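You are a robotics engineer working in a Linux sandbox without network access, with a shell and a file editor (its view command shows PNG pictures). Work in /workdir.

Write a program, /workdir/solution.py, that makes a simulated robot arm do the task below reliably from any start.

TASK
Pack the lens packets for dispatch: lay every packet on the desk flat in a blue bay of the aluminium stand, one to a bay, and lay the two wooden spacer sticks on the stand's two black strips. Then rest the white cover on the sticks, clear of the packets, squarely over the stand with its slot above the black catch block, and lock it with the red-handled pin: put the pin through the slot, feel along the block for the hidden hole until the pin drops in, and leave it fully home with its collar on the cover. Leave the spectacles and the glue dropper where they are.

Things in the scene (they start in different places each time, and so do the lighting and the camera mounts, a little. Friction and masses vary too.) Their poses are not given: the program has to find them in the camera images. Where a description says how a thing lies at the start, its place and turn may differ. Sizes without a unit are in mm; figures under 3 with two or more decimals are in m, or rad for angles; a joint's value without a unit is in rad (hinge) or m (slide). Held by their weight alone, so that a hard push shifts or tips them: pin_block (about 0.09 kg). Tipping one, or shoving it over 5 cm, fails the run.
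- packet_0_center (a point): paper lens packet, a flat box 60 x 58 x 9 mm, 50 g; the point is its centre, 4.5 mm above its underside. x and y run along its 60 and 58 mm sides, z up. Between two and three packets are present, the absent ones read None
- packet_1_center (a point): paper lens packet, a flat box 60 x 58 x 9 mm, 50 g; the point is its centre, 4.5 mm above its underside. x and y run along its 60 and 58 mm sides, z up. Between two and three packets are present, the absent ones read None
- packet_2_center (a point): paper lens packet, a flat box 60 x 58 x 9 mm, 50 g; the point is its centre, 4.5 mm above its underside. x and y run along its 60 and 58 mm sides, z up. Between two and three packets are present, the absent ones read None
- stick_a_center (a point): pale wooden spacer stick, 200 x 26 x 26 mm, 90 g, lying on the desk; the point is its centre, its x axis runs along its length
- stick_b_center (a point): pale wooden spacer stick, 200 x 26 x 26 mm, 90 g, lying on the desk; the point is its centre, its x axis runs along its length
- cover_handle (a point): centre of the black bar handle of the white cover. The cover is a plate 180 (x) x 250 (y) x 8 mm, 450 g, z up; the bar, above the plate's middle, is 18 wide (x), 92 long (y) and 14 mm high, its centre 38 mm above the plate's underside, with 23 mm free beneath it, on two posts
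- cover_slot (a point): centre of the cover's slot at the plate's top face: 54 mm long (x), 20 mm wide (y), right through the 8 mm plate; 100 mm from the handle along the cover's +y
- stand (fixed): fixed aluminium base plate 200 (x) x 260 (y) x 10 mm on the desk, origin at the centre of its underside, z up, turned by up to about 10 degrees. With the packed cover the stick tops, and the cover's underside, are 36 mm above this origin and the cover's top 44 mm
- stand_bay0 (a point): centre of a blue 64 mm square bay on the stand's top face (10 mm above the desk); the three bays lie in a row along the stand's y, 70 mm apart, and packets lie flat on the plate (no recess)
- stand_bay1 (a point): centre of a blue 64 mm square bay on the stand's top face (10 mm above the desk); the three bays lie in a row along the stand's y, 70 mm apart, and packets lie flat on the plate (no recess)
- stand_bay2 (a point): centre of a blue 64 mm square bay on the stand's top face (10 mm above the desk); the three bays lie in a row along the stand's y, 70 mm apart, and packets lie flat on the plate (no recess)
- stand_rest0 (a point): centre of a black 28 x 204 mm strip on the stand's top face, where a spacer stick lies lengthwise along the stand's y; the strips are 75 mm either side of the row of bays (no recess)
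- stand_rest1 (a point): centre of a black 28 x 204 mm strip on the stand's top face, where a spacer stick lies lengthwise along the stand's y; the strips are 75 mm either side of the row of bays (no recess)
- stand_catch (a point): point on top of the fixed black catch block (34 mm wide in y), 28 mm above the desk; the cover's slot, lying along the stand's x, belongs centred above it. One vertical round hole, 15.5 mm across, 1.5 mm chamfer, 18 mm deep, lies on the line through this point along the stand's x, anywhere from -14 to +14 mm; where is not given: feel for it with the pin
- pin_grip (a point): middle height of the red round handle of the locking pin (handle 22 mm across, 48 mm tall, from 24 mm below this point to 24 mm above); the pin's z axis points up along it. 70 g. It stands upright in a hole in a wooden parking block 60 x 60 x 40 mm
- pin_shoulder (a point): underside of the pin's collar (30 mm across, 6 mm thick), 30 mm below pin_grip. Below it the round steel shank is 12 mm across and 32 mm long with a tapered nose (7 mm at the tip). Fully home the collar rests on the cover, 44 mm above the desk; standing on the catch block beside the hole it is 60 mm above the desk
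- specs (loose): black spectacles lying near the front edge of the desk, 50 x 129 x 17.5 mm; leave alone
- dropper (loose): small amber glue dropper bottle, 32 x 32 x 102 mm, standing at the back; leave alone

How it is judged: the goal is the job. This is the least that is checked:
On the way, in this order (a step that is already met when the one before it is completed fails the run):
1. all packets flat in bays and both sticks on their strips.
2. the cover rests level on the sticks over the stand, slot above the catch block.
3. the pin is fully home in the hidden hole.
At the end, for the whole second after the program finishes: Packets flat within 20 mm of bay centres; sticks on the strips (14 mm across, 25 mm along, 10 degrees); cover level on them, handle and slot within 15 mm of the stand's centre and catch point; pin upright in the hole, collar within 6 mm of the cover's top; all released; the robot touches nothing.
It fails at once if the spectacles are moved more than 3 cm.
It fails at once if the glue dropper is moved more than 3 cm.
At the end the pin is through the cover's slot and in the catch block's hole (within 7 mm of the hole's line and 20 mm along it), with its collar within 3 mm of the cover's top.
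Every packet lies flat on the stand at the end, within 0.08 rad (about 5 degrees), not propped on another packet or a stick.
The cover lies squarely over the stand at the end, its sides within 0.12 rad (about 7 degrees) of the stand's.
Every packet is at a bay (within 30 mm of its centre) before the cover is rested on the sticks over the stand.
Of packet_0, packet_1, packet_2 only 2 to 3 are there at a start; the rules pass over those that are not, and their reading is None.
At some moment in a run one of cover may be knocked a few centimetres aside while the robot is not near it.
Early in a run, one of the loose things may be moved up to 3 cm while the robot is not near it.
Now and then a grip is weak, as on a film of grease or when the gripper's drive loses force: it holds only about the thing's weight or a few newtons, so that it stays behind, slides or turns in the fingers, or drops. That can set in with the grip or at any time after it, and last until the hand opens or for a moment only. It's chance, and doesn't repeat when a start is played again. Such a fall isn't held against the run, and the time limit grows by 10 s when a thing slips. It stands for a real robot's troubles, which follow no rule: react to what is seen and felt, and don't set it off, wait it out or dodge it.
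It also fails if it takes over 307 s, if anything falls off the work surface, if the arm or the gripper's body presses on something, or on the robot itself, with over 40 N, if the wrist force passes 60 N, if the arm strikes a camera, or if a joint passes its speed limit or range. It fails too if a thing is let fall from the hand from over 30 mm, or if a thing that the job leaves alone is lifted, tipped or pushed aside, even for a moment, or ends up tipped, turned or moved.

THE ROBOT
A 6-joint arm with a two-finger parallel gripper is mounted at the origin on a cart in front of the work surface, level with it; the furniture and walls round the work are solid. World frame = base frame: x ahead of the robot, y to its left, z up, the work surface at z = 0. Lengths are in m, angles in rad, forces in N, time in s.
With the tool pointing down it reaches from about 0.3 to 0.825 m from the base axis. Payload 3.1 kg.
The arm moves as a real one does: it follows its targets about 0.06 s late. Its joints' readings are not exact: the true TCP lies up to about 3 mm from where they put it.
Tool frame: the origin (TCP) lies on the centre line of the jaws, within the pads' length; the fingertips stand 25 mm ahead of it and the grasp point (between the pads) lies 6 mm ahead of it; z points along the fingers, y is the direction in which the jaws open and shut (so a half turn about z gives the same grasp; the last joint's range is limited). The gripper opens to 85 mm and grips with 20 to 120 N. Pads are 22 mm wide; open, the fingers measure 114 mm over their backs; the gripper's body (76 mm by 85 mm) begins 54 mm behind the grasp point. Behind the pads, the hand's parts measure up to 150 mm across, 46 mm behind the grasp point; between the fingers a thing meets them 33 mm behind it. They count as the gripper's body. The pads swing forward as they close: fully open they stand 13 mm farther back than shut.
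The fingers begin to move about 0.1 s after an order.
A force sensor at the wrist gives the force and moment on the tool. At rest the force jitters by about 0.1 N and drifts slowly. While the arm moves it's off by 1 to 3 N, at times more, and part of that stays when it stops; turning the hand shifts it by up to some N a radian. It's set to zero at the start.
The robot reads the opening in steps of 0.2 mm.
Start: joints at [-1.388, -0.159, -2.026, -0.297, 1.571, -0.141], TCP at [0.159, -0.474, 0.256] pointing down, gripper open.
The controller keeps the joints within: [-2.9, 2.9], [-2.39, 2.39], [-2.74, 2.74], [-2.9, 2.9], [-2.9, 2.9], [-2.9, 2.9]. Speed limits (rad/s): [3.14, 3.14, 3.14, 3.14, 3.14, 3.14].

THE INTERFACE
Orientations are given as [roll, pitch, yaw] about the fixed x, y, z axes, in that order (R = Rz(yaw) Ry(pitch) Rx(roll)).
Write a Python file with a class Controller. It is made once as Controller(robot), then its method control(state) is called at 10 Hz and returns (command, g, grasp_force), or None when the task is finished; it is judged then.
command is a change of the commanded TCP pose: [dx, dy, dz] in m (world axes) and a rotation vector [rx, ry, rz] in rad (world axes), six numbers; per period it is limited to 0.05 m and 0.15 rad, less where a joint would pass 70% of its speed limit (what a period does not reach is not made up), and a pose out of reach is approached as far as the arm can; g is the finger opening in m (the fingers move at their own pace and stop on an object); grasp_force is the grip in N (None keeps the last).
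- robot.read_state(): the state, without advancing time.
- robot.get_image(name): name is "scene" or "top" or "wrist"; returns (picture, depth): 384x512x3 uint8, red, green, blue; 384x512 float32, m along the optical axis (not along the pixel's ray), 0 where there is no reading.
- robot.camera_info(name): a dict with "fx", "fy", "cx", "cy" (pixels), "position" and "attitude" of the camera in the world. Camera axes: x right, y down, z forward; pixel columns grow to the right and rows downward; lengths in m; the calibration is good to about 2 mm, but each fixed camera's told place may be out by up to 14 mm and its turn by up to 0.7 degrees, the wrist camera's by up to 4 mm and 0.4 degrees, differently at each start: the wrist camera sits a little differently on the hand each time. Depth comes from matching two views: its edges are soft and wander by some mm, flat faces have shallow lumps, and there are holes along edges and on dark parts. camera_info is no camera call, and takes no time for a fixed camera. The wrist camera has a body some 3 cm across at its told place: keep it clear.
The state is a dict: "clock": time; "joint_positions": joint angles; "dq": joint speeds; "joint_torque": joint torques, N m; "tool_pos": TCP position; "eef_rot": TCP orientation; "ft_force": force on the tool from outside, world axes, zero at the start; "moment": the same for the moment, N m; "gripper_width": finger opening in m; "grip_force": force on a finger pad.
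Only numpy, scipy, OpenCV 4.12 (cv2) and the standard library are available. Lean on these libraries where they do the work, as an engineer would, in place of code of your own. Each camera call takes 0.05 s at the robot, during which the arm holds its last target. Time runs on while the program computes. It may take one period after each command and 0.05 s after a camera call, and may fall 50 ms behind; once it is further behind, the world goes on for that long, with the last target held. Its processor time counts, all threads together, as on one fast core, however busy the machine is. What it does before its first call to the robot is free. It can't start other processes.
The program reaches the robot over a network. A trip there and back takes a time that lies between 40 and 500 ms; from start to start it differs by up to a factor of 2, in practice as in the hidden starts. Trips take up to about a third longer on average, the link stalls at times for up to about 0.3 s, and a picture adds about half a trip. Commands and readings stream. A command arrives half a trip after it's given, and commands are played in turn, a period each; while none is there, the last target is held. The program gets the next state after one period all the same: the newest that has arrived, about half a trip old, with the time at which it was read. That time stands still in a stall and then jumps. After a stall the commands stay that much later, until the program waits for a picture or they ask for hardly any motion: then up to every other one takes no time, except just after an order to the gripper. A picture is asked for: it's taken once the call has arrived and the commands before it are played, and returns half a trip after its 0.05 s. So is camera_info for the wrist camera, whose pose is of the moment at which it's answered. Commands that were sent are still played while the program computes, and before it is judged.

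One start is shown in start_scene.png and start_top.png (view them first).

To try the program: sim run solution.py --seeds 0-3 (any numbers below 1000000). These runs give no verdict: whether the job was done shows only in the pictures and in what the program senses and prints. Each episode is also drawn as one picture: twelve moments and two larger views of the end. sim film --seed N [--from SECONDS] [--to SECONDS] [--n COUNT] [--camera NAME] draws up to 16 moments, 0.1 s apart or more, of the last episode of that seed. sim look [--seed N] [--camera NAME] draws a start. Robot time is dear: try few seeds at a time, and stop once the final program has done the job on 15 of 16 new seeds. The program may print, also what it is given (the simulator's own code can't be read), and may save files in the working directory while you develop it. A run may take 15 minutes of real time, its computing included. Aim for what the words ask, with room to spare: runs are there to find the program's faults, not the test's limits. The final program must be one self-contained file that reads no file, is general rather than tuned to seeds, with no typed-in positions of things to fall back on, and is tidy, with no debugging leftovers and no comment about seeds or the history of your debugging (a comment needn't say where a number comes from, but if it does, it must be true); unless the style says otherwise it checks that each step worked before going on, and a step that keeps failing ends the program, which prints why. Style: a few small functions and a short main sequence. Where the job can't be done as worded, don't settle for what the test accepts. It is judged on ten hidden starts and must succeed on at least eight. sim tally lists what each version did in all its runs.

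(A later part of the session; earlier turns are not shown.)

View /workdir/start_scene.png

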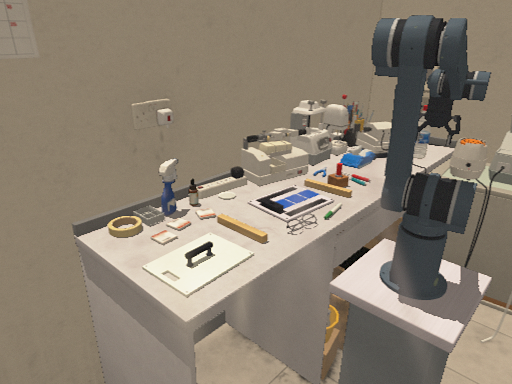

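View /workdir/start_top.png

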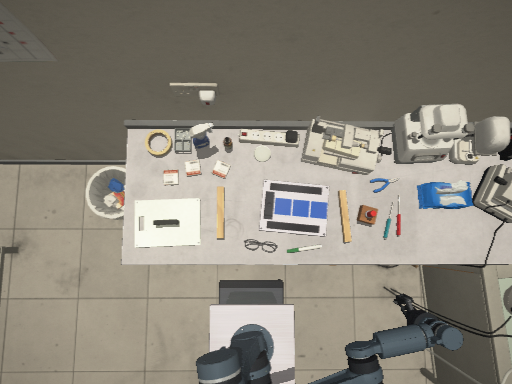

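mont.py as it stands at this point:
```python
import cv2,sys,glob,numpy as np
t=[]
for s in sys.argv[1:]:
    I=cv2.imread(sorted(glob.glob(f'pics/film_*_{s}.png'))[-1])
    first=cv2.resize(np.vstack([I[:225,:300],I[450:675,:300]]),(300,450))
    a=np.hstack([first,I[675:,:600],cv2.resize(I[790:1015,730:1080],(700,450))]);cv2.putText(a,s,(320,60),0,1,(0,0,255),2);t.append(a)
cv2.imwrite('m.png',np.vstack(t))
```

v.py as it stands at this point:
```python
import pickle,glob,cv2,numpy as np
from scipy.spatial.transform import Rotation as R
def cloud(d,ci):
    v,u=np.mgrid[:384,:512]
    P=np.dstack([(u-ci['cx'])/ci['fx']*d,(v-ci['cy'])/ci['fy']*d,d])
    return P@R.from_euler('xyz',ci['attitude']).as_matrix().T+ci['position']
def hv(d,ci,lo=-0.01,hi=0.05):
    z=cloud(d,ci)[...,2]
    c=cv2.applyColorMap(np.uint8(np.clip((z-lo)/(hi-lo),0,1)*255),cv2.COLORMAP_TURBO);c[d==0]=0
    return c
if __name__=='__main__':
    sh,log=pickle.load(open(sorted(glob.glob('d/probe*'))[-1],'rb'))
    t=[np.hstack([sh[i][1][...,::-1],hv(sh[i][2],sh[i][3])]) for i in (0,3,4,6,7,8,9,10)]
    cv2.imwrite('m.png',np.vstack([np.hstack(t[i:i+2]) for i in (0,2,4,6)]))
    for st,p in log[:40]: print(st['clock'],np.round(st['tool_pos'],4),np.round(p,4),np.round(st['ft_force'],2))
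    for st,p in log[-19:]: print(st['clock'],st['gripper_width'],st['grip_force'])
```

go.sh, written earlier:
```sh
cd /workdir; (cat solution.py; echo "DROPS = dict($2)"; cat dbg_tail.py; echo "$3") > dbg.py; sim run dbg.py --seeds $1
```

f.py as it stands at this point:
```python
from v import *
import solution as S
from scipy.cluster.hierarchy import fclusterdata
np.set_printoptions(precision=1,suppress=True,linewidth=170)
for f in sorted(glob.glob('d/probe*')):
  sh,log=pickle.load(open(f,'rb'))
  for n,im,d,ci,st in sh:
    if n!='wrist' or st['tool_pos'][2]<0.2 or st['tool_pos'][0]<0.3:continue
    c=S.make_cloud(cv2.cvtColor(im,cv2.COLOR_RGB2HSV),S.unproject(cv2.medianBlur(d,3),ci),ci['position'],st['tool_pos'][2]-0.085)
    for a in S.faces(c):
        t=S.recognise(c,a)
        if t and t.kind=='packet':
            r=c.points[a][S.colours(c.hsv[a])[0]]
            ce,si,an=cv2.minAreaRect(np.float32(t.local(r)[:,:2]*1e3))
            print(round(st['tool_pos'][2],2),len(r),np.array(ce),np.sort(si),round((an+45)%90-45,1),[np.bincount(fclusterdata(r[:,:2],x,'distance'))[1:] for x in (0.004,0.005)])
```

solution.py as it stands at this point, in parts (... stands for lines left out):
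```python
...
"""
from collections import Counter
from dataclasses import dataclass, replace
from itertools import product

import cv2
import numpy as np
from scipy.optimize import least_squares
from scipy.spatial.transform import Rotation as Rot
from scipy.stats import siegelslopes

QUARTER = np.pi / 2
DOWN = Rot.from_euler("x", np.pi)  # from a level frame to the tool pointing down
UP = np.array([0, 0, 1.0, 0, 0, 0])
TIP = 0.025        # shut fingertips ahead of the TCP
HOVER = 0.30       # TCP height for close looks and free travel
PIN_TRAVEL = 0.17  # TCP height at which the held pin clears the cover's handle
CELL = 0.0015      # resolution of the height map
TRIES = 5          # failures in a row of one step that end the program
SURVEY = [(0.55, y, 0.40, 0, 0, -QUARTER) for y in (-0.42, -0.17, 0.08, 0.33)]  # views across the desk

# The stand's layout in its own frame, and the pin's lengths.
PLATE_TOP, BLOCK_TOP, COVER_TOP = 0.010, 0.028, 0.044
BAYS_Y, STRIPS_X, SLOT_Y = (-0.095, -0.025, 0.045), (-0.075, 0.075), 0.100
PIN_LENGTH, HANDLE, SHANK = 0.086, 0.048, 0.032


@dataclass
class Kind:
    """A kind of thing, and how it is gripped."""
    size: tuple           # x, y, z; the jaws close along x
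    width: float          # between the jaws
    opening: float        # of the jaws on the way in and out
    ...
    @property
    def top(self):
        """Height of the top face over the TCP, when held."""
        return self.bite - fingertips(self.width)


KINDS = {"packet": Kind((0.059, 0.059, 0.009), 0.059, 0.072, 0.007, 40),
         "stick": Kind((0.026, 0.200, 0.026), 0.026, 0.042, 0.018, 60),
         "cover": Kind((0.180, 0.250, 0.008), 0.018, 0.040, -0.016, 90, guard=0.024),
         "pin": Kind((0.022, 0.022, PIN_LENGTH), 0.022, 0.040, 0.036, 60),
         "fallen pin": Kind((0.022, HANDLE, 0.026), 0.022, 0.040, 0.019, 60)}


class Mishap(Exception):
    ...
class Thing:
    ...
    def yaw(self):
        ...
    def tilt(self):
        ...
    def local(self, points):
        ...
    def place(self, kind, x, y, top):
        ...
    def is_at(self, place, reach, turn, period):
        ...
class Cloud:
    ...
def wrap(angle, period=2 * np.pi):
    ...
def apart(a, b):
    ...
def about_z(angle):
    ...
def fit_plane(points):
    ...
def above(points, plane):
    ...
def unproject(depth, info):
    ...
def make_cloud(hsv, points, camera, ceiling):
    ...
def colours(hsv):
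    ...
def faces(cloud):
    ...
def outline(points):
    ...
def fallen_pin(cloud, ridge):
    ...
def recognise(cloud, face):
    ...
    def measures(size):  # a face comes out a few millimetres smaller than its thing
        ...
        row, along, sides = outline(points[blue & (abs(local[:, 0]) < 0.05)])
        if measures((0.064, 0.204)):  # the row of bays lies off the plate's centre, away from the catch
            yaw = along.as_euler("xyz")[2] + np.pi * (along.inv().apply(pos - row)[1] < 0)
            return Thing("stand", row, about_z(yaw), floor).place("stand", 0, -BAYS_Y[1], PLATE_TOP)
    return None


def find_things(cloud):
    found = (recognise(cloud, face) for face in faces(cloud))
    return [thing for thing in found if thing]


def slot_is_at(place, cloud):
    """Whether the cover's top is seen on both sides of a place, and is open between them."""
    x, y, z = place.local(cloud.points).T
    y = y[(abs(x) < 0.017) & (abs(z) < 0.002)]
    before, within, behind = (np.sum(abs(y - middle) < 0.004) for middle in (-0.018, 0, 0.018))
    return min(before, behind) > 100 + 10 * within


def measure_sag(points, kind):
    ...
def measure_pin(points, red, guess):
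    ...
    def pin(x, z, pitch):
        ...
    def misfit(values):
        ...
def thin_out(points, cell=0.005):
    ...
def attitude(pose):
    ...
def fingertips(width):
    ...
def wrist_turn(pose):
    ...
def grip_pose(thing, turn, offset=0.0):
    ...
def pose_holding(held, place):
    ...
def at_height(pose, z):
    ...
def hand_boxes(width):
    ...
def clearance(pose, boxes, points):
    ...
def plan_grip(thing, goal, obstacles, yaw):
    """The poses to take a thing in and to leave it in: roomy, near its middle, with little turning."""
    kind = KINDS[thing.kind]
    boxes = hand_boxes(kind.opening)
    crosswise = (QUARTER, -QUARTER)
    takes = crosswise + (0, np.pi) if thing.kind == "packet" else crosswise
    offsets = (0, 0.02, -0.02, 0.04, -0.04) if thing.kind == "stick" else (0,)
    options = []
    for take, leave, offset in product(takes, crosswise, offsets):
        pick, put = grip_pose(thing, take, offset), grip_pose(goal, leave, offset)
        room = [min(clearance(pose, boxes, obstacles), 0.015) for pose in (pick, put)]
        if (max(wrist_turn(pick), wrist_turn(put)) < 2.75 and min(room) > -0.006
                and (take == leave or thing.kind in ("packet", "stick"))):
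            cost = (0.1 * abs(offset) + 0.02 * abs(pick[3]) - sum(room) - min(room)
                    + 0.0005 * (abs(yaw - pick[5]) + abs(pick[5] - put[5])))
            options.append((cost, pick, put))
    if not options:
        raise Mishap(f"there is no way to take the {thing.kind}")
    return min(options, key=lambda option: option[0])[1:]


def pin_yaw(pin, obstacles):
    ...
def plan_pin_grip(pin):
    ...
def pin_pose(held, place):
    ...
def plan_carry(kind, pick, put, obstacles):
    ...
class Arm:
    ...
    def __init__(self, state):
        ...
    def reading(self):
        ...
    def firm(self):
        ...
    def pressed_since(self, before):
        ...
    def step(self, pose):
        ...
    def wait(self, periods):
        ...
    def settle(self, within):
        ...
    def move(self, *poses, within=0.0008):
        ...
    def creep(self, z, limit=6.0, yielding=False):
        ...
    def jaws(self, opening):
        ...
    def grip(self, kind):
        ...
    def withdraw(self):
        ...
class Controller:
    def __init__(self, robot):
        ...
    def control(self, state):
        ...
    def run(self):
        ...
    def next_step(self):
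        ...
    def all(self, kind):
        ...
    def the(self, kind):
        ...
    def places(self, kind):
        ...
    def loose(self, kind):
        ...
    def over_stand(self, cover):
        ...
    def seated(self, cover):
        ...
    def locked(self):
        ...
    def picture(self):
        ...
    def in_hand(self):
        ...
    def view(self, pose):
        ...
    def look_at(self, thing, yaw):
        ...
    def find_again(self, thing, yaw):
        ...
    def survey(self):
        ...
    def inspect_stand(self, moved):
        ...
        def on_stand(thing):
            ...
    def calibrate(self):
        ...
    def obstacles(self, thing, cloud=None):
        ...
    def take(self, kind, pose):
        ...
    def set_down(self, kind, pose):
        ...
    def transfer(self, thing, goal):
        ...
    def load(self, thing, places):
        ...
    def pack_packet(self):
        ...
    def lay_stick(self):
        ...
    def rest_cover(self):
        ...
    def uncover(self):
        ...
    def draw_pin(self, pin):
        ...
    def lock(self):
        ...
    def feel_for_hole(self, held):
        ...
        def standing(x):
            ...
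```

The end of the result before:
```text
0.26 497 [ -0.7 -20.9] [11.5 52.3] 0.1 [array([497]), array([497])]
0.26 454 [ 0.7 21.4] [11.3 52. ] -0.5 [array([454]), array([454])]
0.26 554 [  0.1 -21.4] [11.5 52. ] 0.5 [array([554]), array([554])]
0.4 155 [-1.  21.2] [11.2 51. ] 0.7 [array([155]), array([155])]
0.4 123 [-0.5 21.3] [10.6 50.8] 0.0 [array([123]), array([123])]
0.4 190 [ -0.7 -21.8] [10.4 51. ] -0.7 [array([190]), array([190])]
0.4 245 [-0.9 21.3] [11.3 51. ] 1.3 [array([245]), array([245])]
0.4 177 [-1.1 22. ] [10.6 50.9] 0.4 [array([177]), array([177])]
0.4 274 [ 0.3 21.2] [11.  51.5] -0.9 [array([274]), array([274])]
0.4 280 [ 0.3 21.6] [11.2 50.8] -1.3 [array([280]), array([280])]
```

```bash
cd /workdir; python3 - <<'E'
s=open('solution.py').read()
def rep(a,b):
    global s
    assert s.count(a)==1,a
    s=s.replace(a,b)
def between(a,b,new):
    global s
    i=s.index(a); j=s.index(b,i) if b else len(s)
    s=s[:i]+new+s[j:]
rep("from scipy.optimize","from scipy.cluster.hierarchy import fclusterdata\nfrom scipy.optimize")
rep('''PIN_LENGTH, HANDLE, SHANK = 0.086, 0.048, 0.032
''','''PIN_LENGTH, HANDLE, SHANK = 0.086, 0.048, 0.032
BAND, BAND_OFFSET = (0.011, 0.051), 0.0213  # a packet's red band, and its distance from the centre
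''')
between('def find_things(','def slot_is_at(','''def banded_packets(cloud, face):
    """The packets in a face that runs on into others of the same height, found by their red bands."""
    red = thin_out(cloud.points[face][colours(cloud.hsv[face])[0]], 0.002)
    if len(red) < 40:
        return []
    cells = thin_out(cloud.points[face], 0.004)
    labels, packets = fclusterdata(red[:, :2], 0.005, "distance"), []
    for label in np.flatnonzero(np.bincount(labels) >= 40):
        pos, rot, sides = outline(red[labels == label])
        rot = about_z(rot.as_euler("xyz")[2])
        fits = []
        for side in (-1, 1):  # the packet's side of the band is filled, with least round it
            packet = Thing("packet", pos + rot.apply([side * BAND_OFFSET, 0, 0]), rot, cloud.floor)
            out = abs(packet.local(cells)[:, :2]).max(axis=1)
            if np.sum(out < 0.024) > 110 and abs(sides - BAND).max() < 0.005 and pos[2] < 0.06:
                fits.append((np.sum((out > 0.032) & (out < 0.05)), packet))
        if fits:
            packets.append(min(fits, key=lambda fit: fit[0])[1])
    return packets


def find_things(cloud):
    things = []
    for face in faces(cloud):
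        thing = recognise(cloud, face)
        packets = [] if thing else banded_packets(cloud, face)
        for packet in packets:
            face = face[abs(packet.local(cloud.points[face])[:, :2]).max(axis=1) > 0.035]
        if packets and len(face) > 1000:
            thing = recognise(cloud, face)
        things += packets + ([thing] if thing else [])
    return things


''')
rep("0.026, 0.042, 0.018, 60)","0.026, 0.042, 0.015, 60)")
rep('''    offsets = (0, 0.02, -0.02, 0.04, -0.04) if thing.kind == "stick" else (0,)
''','''    offsets = {"packet": (0, 0.012, -0.012), "stick": (0, 0.02, -0.02, 0.04, -0.04)}.get(thing.kind, (0,))
''')
open('solution.py','w').write(s)
E
rm -f d/run_*; bash go.sh 201 "" '
_LOG["keep"]=[]
_v=_C.view
def view(self,pose):
    c=yield from _v(self,pose)
    if self.arm.state["clock"]<70: _LOG["keep"].append(_LOG["pics"][-1])
    del _LOG["pics"][:-4]
    return c
_C.view=view
'
```

```text
seed 201: ran (213.5 s, 1.95 s of it while the program computed)
  peaks (forces smoothed over 0.04 s; joint_speed as a share of its limit): {'wrist_N': 22.12, 'joint_speed': 0.48}
  printed:
    9.5 survey sti(442 84 26 y1.10) cov(472 320 8 y0.08) sti(501 -366 26 y1.51) sta(523 -186 10 y0.02) pin(442 -444 94 y0.00) pac(636 26 9 y2.72) pac(635 334 9 y1.75) pac(638 220 9 y1.60)
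    19.9 creep [-13.3   4.5  17.1] to 25.6 at [ 521.6 -187.3   36.1]
    21.5 calibrate (array([ 0.7862, -2.4697,  1.5893]), array([ 0.5212, -0.1873,  0.01  ]), np.float64(0.02), np.float64(0.0012))
    23.6 plan [0.63 0.02 0.02 0.   0.   1.14] yaw 1.59 z 0.077 room 17 67
    27.7 grip w 56.5 f 45
    37.1 inspect_stand pac(-2.1 -94.4 18.7 y0.000 t0.007)
    39.2 plan [0.64 0.22 0.02 0.   0.   1.59] yaw 1.59 z 0.077 room 46 77
    42.9 creep [-1.7 -0.9  6.9] to 22.7 at [123.4 403.   25.2]
    pack_packet: the fingers landed on something
    53.7 survey sti(-76.2 272.0 26.1 y1.081 t0.013) sti(-25.7 -179.1 25.9 y1.491 t0.006) sta(-0.3 1.2 10.0 y0.001 t0.000) pac(132.8 517.6 8.5 y0.007 t0.000) pac(136.5 406.3 8.6 y-0.042 t0.000) cov(13.0 530.2 7.9 y0.022 t0.001) pin(-85.0 -257.1 94.2 y-0.020 t0.000) pac(-0.8 -91.9 18.6 y-0.020 t0.002)
    56.6 plan [ 0.64  0.22  0.02  0.    0.   -0.02] yaw -1.55 z 0.097 room 10 79
    62.4 grip w 56.7 f 45
    73.3 inspect_stand pac(-1.1 -24.5 18.8 y0.018 t0.003) pac(-1.3 -92.8 18.6 y-0.009 t0.003)
    76.1 plan [0.64 0.33 0.02 0.   0.   0.03] yaw 1.59 z 0.077 room 58 93
    81.7 grip w 56.5 f 45
    92.7 inspect_stand pac(-1.3 -25.9 18.7 y-0.005 t0.002) pac(-0.2 47.2 18.7 y-0.007 t0.007) pac(-0.6 -93.3 18.8 y0.019 t0.004)
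    94.8 plan [0.42 0.09 0.04 0.   0.   2.68] yaw 1.59 z 0.090 room 20 30
    98.8 grip w 24.5 f 63
    108.6 inspect_stand sti(74.3 -1.6 36.1 y-0.010 t0.001)
    111.3 plan [ 0.52 -0.37  0.04  0.    0.   -0.06] yaw 1.59 z 0.150 room 11 1000
    115.5 grip w 24.5 f 62
    116.7 sag 10.1
    122.2 creep [-2.7  1.2 10. ] to 37.2 at [  -4.7 -183.    37.7]
    lay_stick: the grip on the stick is weak
    131.0 survey sti(-25.0 -179.2 25.9 y1.489 t0.001) cov(12.6 529.9 7.9 y0.012 t0.000) pin(-85.1 -257.7 94.3 y-0.020 t0.000) pac(-1.0 48.7 18.6 y-0.017 t0.004) pac(-1.4 -91.6 18.6 y-0.022 t0.005) pac(-1.2 -24.1 18.6 y-0.010 t0.007) sti(74.6 0.3 36.0 y-0.000 t0.001)
    135.2 plan [ 0.52 -0.37  0.04  0.    0.   -0.05] yaw 1.59 z 0.150 room 28 1000
    140.0 grip w 24.5 f 62
    151.0 inspect_stand sti(-77.0 1.5 36.0 y-0.007 t0.001) sti(75.2 -1.2 36.1 y-0.006 t0.003)
    160.2 survey cov(12.6 530.3 8.0 y0.011 t0.001) sti(-76.6 3.7 36.0 y-0.008 t0.001) pin(-84.8 -256.8 94.3 y-0.020 t0.000) pac(-0.5 48.6 18.6 y0.027 t0.005) pac(-2.7 -92.3 18.7 y-0.009 t0.009) pac(-0.6 -24.9 18.6 y-0.018 t0.009) sti(74.1 1.4 36.0 y-0.018 t0.010)
    162.8 plan [0.52 0.34 0.05 0.   0.   1.6 ] yaw 1.59 z 0.111 room 1000 83
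    171.6 grip w 16.0 f 91
    179.7 creep [-2.1  0.5  6.4] to 86.4 at [ 0.8 -0.3 85.5]
    183.3 inspect_stand cov(-0.8 1.0 44.1 y0.000 t0.000)
    189.0 grip w 20.4 f 59
    190.2 held [ 2.1  0.  11.4] -0.0
    193.8 held [ 2.2  0.  11.5] 0.003
    202.2 creep [ 5.4 -1.5  5. ] to 84.7 at [ -1.2 100.1  99.7]
    202.6 held [ 2.1  0.  11.5] -0.008
    209.1 creep [-2.1  0.3  6.2] to 84.7 at [ 4.9 99.7 87. ]
    209.3 held [ 2.1  0.  11.5] -0.0
    212.1 inspect_stand cov(-1.0 1.9 44.1 y-0.002 t0.000) pin(5.4 102.4 98.1 y-0.020 t0.000)
    Packed and locked.
    d/run_2237974.pk
seed 201 drawn, picture: /workdir/pics/film_34_201.png
1 run
```

```bash
cd /workdir; sed -i 's/0.026, 0.042, 0.015, 60)/0.026, 0.042, 0.015, 60, guard=0.016)/' solution.py; grep -n 'guard' solution.py; awk 'length>110{print FNR": "length}' solution.py; sim run solution.py --seeds 300-303; python3 mont.py 300 301 302 303
```

View /workdir/m.png

```text
43:    guard: float = 0.007  # the last stretch of the way down to it, which is crept
52:         "stick": Kind((0.026, 0.200, 0.026), 0.026, 0.042, 0.015, 60, guard=0.016),
53:         "cover": Kind((0.180, 0.250, 0.008), 0.018, 0.040, -0.016, 90, guard=0.024),
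704:        yield from self.arm.move(at_height(pose, HOVER), pose + kind.guard * UP)
seed 300: ran (208.9 s, 1.67 s of it while the program computed)
  peaks (forces smoothed over 0.04 s; joint_speed as a share of its limit): {'wrist_N': 22.13, 'joint_speed': 0.5}
  printed:
    lock: the grip on the pin is weak
    Packed and locked.
seed 301: ran (179.92 s, 1.59 s of it while the program computed)
  peaks (forces smoothed over 0.04 s; joint_speed as a share of its limit): {'wrist_N': 16.12, 'joint_speed': 0.51}
  printed:
    pack_packet: the packet is not where it was
    Packed and locked.
seed 302: ran (180.62 s, 1.91 s of it while the program computed)
  peaks (forces smoothed over 0.04 s; joint_speed as a share of its limit): {'wrist_N': 18.48, 'joint_speed': 0.49}
  printed:
    Packed and locked.
seed 303: ran (184.15 s, 1.04 s of it while the program computed)
  peaks (forces smoothed over 0.04 s; joint_speed as a share of its limit): {'wrist_N': 22.08, 'joint_speed': 0.5}
  printed:
    Packed and locked.
seed 300 drawn, picture: /workdir/pics/film_38_300.png
seed 301 drawn, picture: /workdir/pics/film_38_301.png
seed 302 drawn, picture: /workdir/pics/film_38_302.png
seed 303 drawn, picture: /workdir/pics/film_38_303.png
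4 run
```

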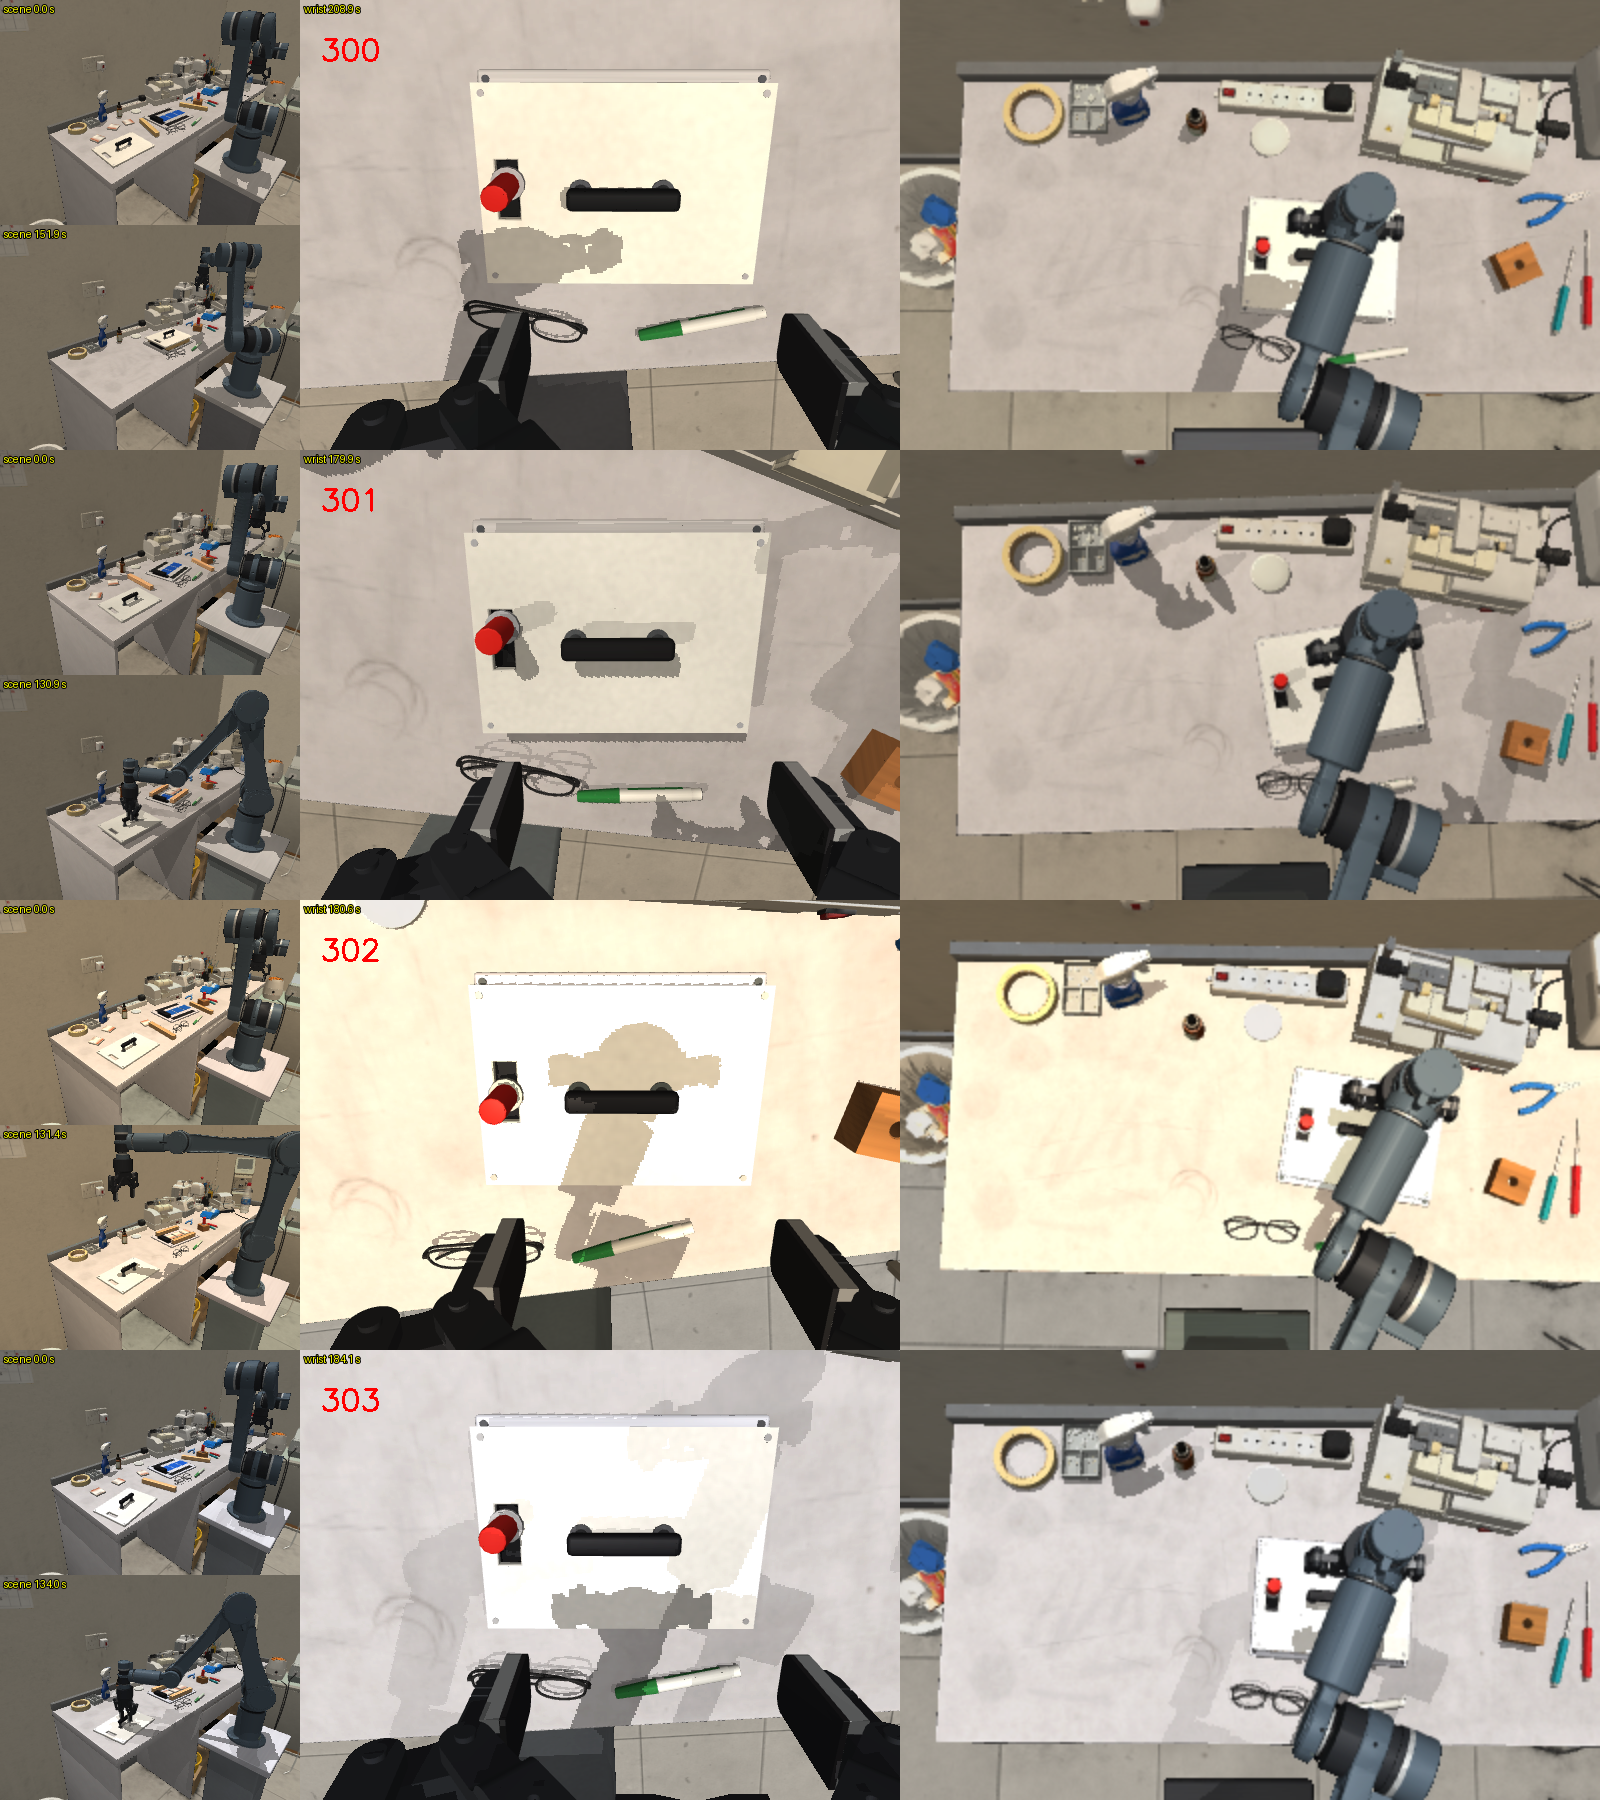

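```bash
cd /workdir; sim film --seed 301 --from 0 --to 60 --n 16 --camera wrist; cp $(ls -t pics/part_*_301.png | head -1) p301.png; sim run solution.py --seeds 304-307; python3 mont.py 304 305 306 307
```

View /workdir/p301.png

View /workdir/m.png

```text
picture: /workdir/pics/part_7_301.png
seed 304: ran (184.17 s, 1.21 s of it while the program computed)
  peaks (forces smoothed over 0.04 s; joint_speed as a share of its limit): {'wrist_N': 23.33, 'joint_speed': 0.51}
  printed:
    Packed and locked.
seed 305: ran (223.38 s, 2.1 s of it while the program computed)
  peaks (forces smoothed over 0.04 s; joint_speed as a share of its limit): {'wrist_N': 23.41, 'joint_speed': 0.49}
  printed:
    lay_stick: the grip on the stick is weak
    Packed and locked.
seed 306: ran (187.77 s, 2.16 s of it while the program computed)
  peaks (forces smoothed over 0.04 s; joint_speed as a share of its limit): {'wrist_N': 20.33, 'joint_speed': 0.51}
  printed:
    lay_stick: the thing slipped out of the hand
    Packed and locked.
seed 307: ran (189.2 s, 1.29 s of it while the program computed)
  peaks (forces smoothed over 0.04 s; joint_speed as a share of its limit): {'wrist_N': 23.32, 'joint_speed': 0.5}
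  printed:
    Packed and locked.
seed 304 drawn, picture: /workdir/pics/film_42_304.png
seed 305 drawn, picture: /workdir/pics/film_42_305.png
seed 306 drawn, picture: /workdir/pics/film_42_306.png
seed 307 drawn, picture: /workdir/pics/film_42_307.png
4 run
```

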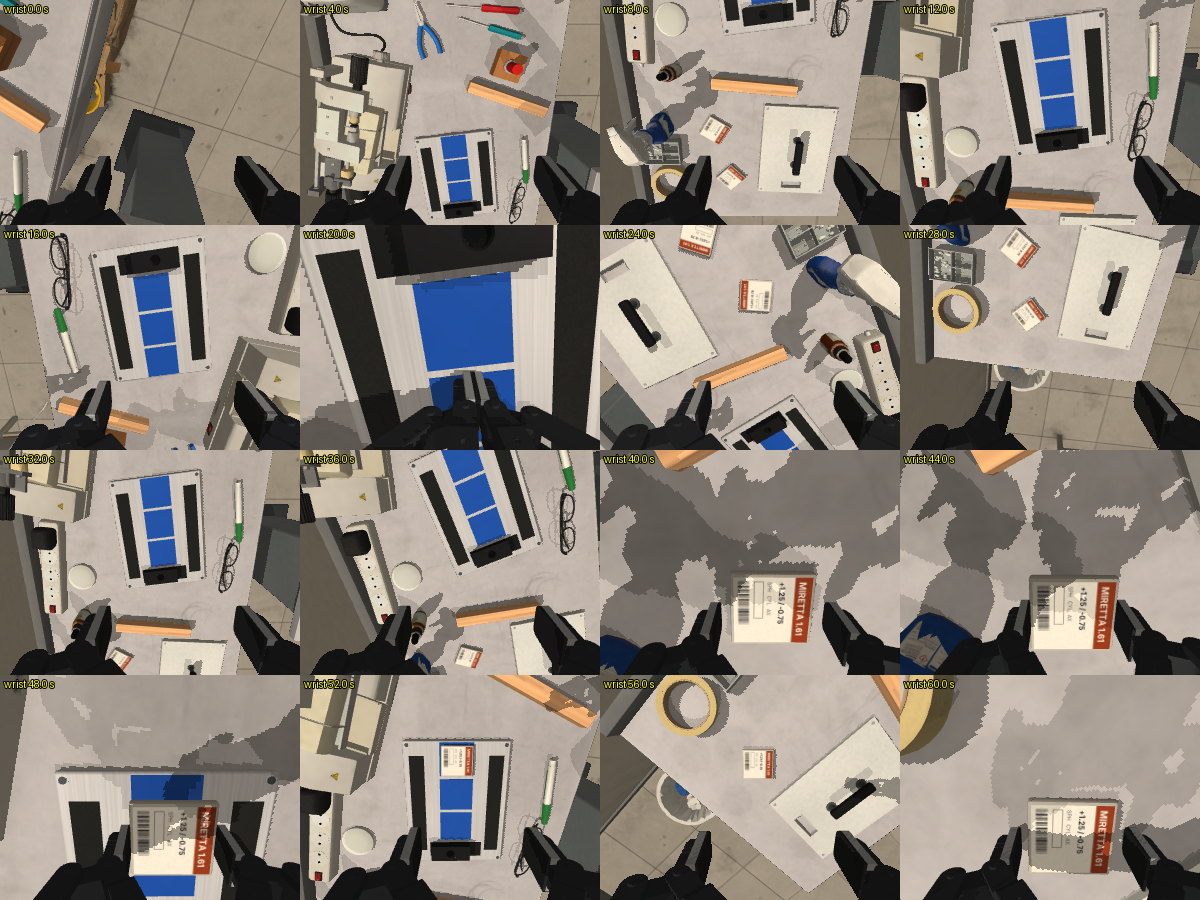

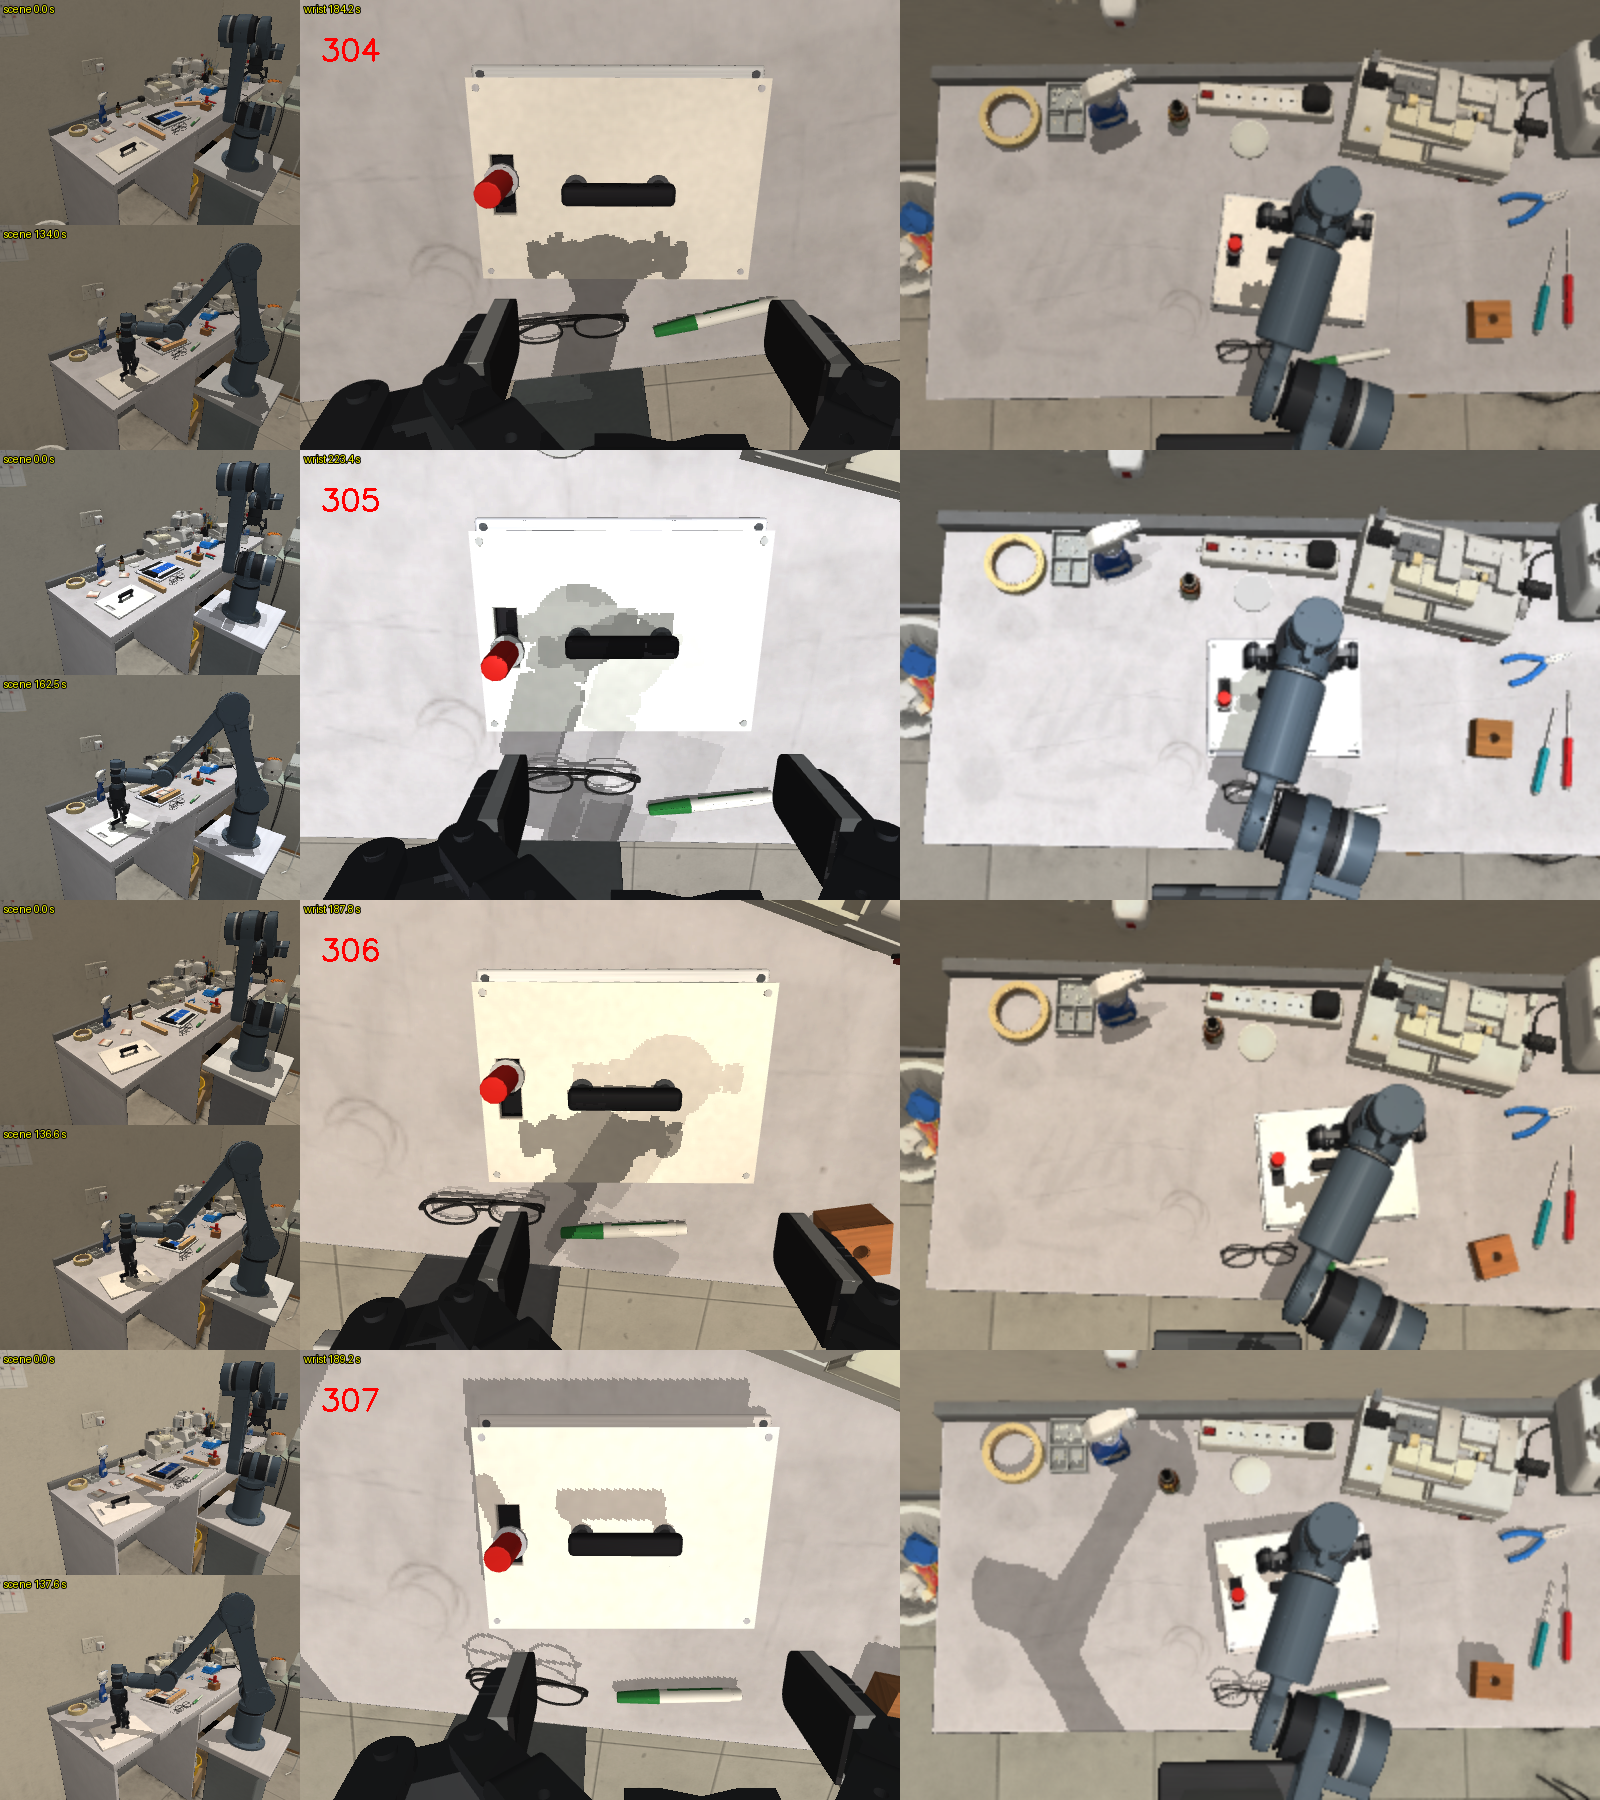

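```bash
cd /workdir; mv d/run_2237974.pk d/flush.pk; bash go.sh 301-302 "" '
def take(self,kind,pose): raise Stop()
class Stop(Exception): pass
_C.take=take
_s=_C.survey
def survey(self):
    if self.stand: raise Stop()
    yield from _s(self)
_C.survey=survey
' | grep -v '^      '; cat > g.py <<'E'
from v import *
import solution as S
np.set_printoptions(precision=2,suppress=True,linewidth=190)
for f in sorted(glob.glob('d/run*'))+['d/flush.pk']:
  L=pickle.load(open(f,'rb'));print(f)
  for im,d,ci,st,pose,shift in L.get('keep',L['pics'])[:8]:
    c=S.make_cloud(cv2.cvtColor(im,cv2.COLOR_RGB2HSV),S.unproject(cv2.medianBlur(d,3),ci),ci['position'],pose[2]-0.085)
    print(' t',round(st['clock']),'desk',np.median(c.hsv[abs(c.points[:,2])<0.002],axis=0))
    for a in S.faces(c):
        p,r,s=S.outline(c.points[a]);h=c.hsv[a].astype(int);h[:,0]=(h[:,0]+20)%180-20
        v=h[h[:,1]>90]
        if len(v)>0.03*len(h) and p[0]<0.72 and 0.008<s[0]<0.1 and np.median(v[:,0])<40:
            t=S.recognise(c,a);print('     ',t and t.kind,p*1e3//1,s*1e3//1,'hue',np.percentile(v[:,0],[10,50,90]),'sat',np.median(v[:,1]),'frac',round(len(v)/len(h),2),'red',S.colours(c.hsv[a])[0].mean().round(3),'medsat',np.median(h[:,1]))
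E
python3 g.py
```

```text
seed 301: ran (26.45 s, 0.21 s of it while the program computed)
  peaks (forces smoothed over 0.04 s; joint_speed as a share of its limit): {'wrist_N': 16.79, 'joint_speed': 0.44}
  printed:
    9.8 survey sti(425 -372 26 y1.24) cov(445 284 8 y-0.05) pin(432 -452 94 y0.00) sta(539 -149 10 y0.13) sti(555 107 26 y1.47) pac(617 361 9 y2.35) pac(653 220 9 y1.01)
    21.0 creep [-9.1  3.4 12.9] to 28.1 at [ 539.  -150.9   36.2]
    22.5 calibrate (array([ 1.5251, -1.6507, -0.8986]), array([ 0.5386, -0.1508,  0.01  ]), np.float64(0.127), np.float64(0.0012))
    pack_packet: the packet is not where it was
    Traceback (most recent call last):
    program.Stop
    
    d/run_2246864.pk
seed 302: ran (24.67 s, 0.45 s of it while the program computed)
  peaks (forces smoothed over 0.04 s; joint_speed as a share of its limit): {'wrist_N': 18.53, 'joint_speed': 0.44}
  printed:
    9.2 survey sti(437 -366 26 y1.33) cov(450 299 8 y0.02) sta(539 -207 10 y-0.16) pin(464 -455 94 y0.00) pac(568 44 9 y1.29) pac(623 364 9 y1.89) pac(679 242 8 y1.88)
    20.0 creep [-11.7   4.7  14.4] to 28.5 at [ 538.5 -210.8   36.2]
    21.4 calibrate (array([ 3.1986, -1.2358, -1.3226]), array([ 0.5381, -0.2108,  0.01  ]), np.float64(-0.155), np.float64(0.0012))
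    23.2 plan [ 0.58  0.04  0.02  0.    0.   -0.28] yaw -1.73 z 0.077 room 27 33
    Traceback (most recent call last):
    program.Stop
    
    d/run_2246831.pk
seed 301 drawn, picture: /workdir/pics/film_44_301.png
seed 302 drawn, picture: /workdir/pics/film_44_302.png
2 run
d/run_2246831.pk
 t 4 desk [ 25.  27. 132.]
      stick [ 436. -366.   25.] [ 20. 193.] hue [15. 16. 21.] sat 120.0 frac 1.0 red 0.0 medsat 120.0
      None [ 464. -454.   39.] [56. 56.] hue [12. 13. 14.] sat 152.0 frac 1.0 red 0.0 medsat 151.0
      pin [ 464. -455.   93.] [12. 12.] hue [2. 2. 3.] sat 173.0 frac 1.0 red 1.0 medsat 173.0
 t 6 desk [ 30.  24. 127.]
      None [442.  64.  25.] [ 20. 180.] hue [19. 20. 21.] sat 112.0 frac 1.0 red 0.0 medsat 112.0
      packet [568.  44.   8.] [53. 56.] hue [ 6.  8. 11.] sat 140.0 frac 0.16 red 0.096 medsat 15.0
      None [670. 214.   8.] [10. 25.] hue [ 6.   7.  10.8] sat 159.0 frac 0.51 red 0.311 medsat 94.0
 t 7 desk [ 30.  25. 111.]
      stick [438.  84.  25.] [ 20. 193.] hue [15. 17. 23.] sat 116.0 frac 1.0 red 0.0 medsat 116.0
      packet [568.  44.   8.] [53. 55.] hue [ 6.  8. 11.] sat 140.0 frac 0.18 red 0.109 medsat 48.0
      packet [623. 364.   8.] [54. 54.] hue [ 6.  8. 11.] sat 137.0 frac 0.15 red 0.085 medsat 16.0
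      packet [679. 241.   8.] [52. 55.] hue [ 5.3  8.  11. ] sat 141.5 frac 0.15 red 0.096 medsat 15.0
 t 9 desk [ 28.  25. 121.]
      packet [621. 363.   8.] [53. 56.] hue [ 5.  7. 10.] sat 149.0 frac 0.16 red 0.114 medsat 16.0
      packet [677. 241.   8.] [54. 55.] hue [ 6.  7. 10.] sat 172.0 frac 0.16 red 0.116 medsat 18.0
 t 12 desk [ 28.  25. 140.]
      None [ 382. -345.   25.] [18. 81.] hue [19. 20. 21.] sat 116.0 frac 1.0 red 0.0 medsat 116.0
      stick [439.  85.  26.] [ 20. 192.] hue [18. 20. 21.] sat 116.0 frac 0.98 red 0.0 medsat 116.0
      packet [569.  44.   8.] [52. 55.] hue [ 6.  8. 11.] sat 144.0 frac 0.17 red 0.113 medsat 16.0
 t 16 desk [ 28.  25. 143.]
      None [ 363. -358.   25.] [19. 52.] hue [18. 19. 20.] sat 115.0 frac 1.0 red 0.0 medsat 115.0
      None [ 462. -465.   39.] [54. 56.] hue [13. 13. 14.] sat 156.5 frac 1.0 red 0.0 medsat 156.0
      None [ 488. -390.   25.] [19. 80.] hue [19. 20. 21.] sat 109.0 frac 0.99 red 0.0 medsat 109.0
 t 23 desk [ 33.  24. 120.]
      stick [434.  76.  25.] [ 21. 194.] hue [17. 21. 23.] sat 114.0 frac 1.0 red 0.0 medsat 114.0
      packet [564.  35.   8.] [53. 55.] hue [ 6.  8. 11.] sat 134.0 frac 0.17 red 0.106 medsat 49.0
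d/run_2246864.pk
 t 4 desk [ 15.  22. 125.]
      stick [ 424. -372.   26.] [ 21. 193.] hue [14. 14. 15.] sat 115.0 frac 1.0 red 0.0 medsat 115.0
      None [ 430. -453.   39.] [55. 56.] hue [11. 12. 13.] sat 143.0 frac 1.0 red 0.0 medsat 143.0
      pin [ 431. -453.   94.] [13. 13.] hue [1. 1. 2.] sat 187.0 frac 1.0 red 1.0 medsat 187.0
 t 6 desk [ 15.  21. 134.]
      stick [554. 107.  25.] [ 19. 192.] hue [14. 14. 15.] sat 114.0 frac 1.0 red 0.0 medsat 114.0
      None [658. 200.   8.] [26. 50.] hue [6. 7. 9.] sat 129.0 frac 0.25 red 0.185 medsat 32.0
 t 8 desk [ 15.  22. 117.]
      stick [555. 106.  25.] [ 19. 193.] hue [13. 14. 15.] sat 109.0 frac 1.0 red 0.0 medsat 109.0
      packet [617. 360.   8.] [53. 55.] hue [6. 7. 9.] sat 124.0 frac 0.15 red 0.106 medsat 33.0
      packet [653. 219.   8.] [53. 56.] hue [6. 7. 9.] sat 130.0 frac 0.17 red 0.122 medsat 32.0
 t 9 desk [ 15.  22. 122.]
      packet [653. 219.   8.] [53. 54.] hue [5.8 7.  8. ] sat 122.0 frac 0.14 red 0.086 medsat 31.0
 t 12 desk [ 15.  21. 139.]
      None [550. 108.  25.] [ 21. 182.] hue [14. 14. 15.] sat 116.0 frac 0.98 red 0.0 medsat 116.0
 t 16 desk [ 15.  21. 140.]
      None [ 342. -352.   25.] [20. 28.] hue [14. 14. 15.] sat 119.0 frac 0.99 red 0.0 medsat 119.0
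      None [ 475. -398.   25.] [21. 77.] hue [14. 14. 15.] sat 117.0 frac 0.98 red 0.0 medsat 117.0
 t 25 desk [ 15.  22. 117.]
      None [438. 270.  44.] [ 9. 65.] hue [ -5.8  25.  125.2] sat 119.0 frac 0.16 red 0.0 medsat 49.0
      None [559. 100.  25.] [ 20. 173.] hue [13. 14. 15.] sat 114.0 frac 1.0 red 0.0 medsat 114.0
      packet [612. 357.   8.] [54. 55.] hue [5. 7. 8.] sat 123.5 frac 0.14 red 0.087 medsat 32.0
d/flush.pk
 t 4 desk [ 17.   7. 142.]
      stick [ 501. -367.   25.] [ 19. 194.] hue [16. 17. 19.] sat 114.0 frac 1.0 red 0.0 medsat 114.0
      None [ 444. -446.   40.] [54. 56.] hue [12. 12. 13.] sat 153.0 frac 1.0 red 0.0 medsat 153.0
      pin [ 442. -445.   93.] [12. 16.] hue [0.3 1.  2. ] sat 197.0 frac 1.0 red 0.993 medsat 197.0
      None [ 476. -577.   12.] [ 8. 25.] hue [-1. -1.  0.] sat 193.0 frac 1.0 red 1.0 medsat 193.0
 t 6 desk [ 15.   7. 141.]
      stick [443.  85.  26.] [ 22. 192.] hue [17. 19. 22.] sat 107.0 frac 0.97 red 0.0 medsat 107.0
      packet [636.  27.   8.] [54. 54.] hue [6. 7. 9.] sat 140.0 frac 0.15 red 0.117 medsat 5.0
      packet [637. 221.   8.] [50. 53.] hue [7. 8. 9.] sat 150.0 frac 0.06 red 0.044 medsat 5.0
 t 8 desk [ 15.   6. 123.]
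      stick [441.  82.  26.] [ 21. 192.] hue [16. 18. 24.] sat 112.0 frac 1.0 red 0.0 medsat 112.0
      packet [635.  25.   8.] [52. 55.] hue [5. 6. 8.] sat 118.0 frac 0.14 red 0.09 medsat 6.0
      packet [636. 334.   8.] [53. 55.] hue [6.2 7.  9. ] sat 147.0 frac 0.15 red 0.122 medsat 6.0
      packet [639. 220.   8.] [53. 53.] hue [6. 7. 8.] sat 152.0 frac 0.17 red 0.133 medsat 6.0
 t 9 desk [ 18.   7. 132.]
      packet [634. 333.   8.] [52. 55.] hue [5. 7. 8.] sat 130.0 frac 0.15 red 0.12 medsat 11.0
      packet [636. 219.   8.] [53. 55.] hue [5. 6. 7.] sat 112.0 frac 0.13 red 0.077 medsat 5.0
 t 12 desk [ 15.   7. 151.]
      None [458.  78.  25.] [ 20. 163.] hue [17. 18. 22.] sat 109.0 frac 0.98 red 0.0 medsat 108.0
      None [616.  35.   8.] [12. 54.] hue [6. 7. 8.] sat 169.0 frac 0.11 red 0.098 medsat 6.0
 t 16 desk [ 18.   7. 150.]
      None [ 450. -435.   39.] [25. 60.] hue [12. 12. 13.] sat 153.0 frac 1.0 red 0.0 medsat 153.0
      None [ 510. -373.   25.] [ 19. 162.] hue [18. 20. 23.] sat 105.0 frac 1.0 red 0.0 medsat 105.0
 t 23 desk [ 15.   7. 136.]
      stick [439.  79.  26.] [ 22. 185.] hue [16. 17. 21.] sat 105.0 frac 0.72 red 0.0 medsat 99.0
      packet [630.  24.   8.] [52. 55.] hue [6. 7. 9.] sat 176.0 frac 0.16 red 0.128 medsat 12.0
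 t 37 desk [ 18.   7. 147.]
      None [ 448. -435.   40.] [25. 60.] hue [12. 12. 13.] sat 153.0 frac 0.97 red 0.0 medsat 153.0
      None [ 510. -374.   25.] [ 20. 162.] hue [18. 20. 23.] sat 105.0 frac 0.99 red 0.0 medsat 105.0
      packet [ 518. -283.   18.] [52. 54.] hue [6. 7. 8.] sat 156.0 frac 0.14 red 0.127 medsat 5.0
```

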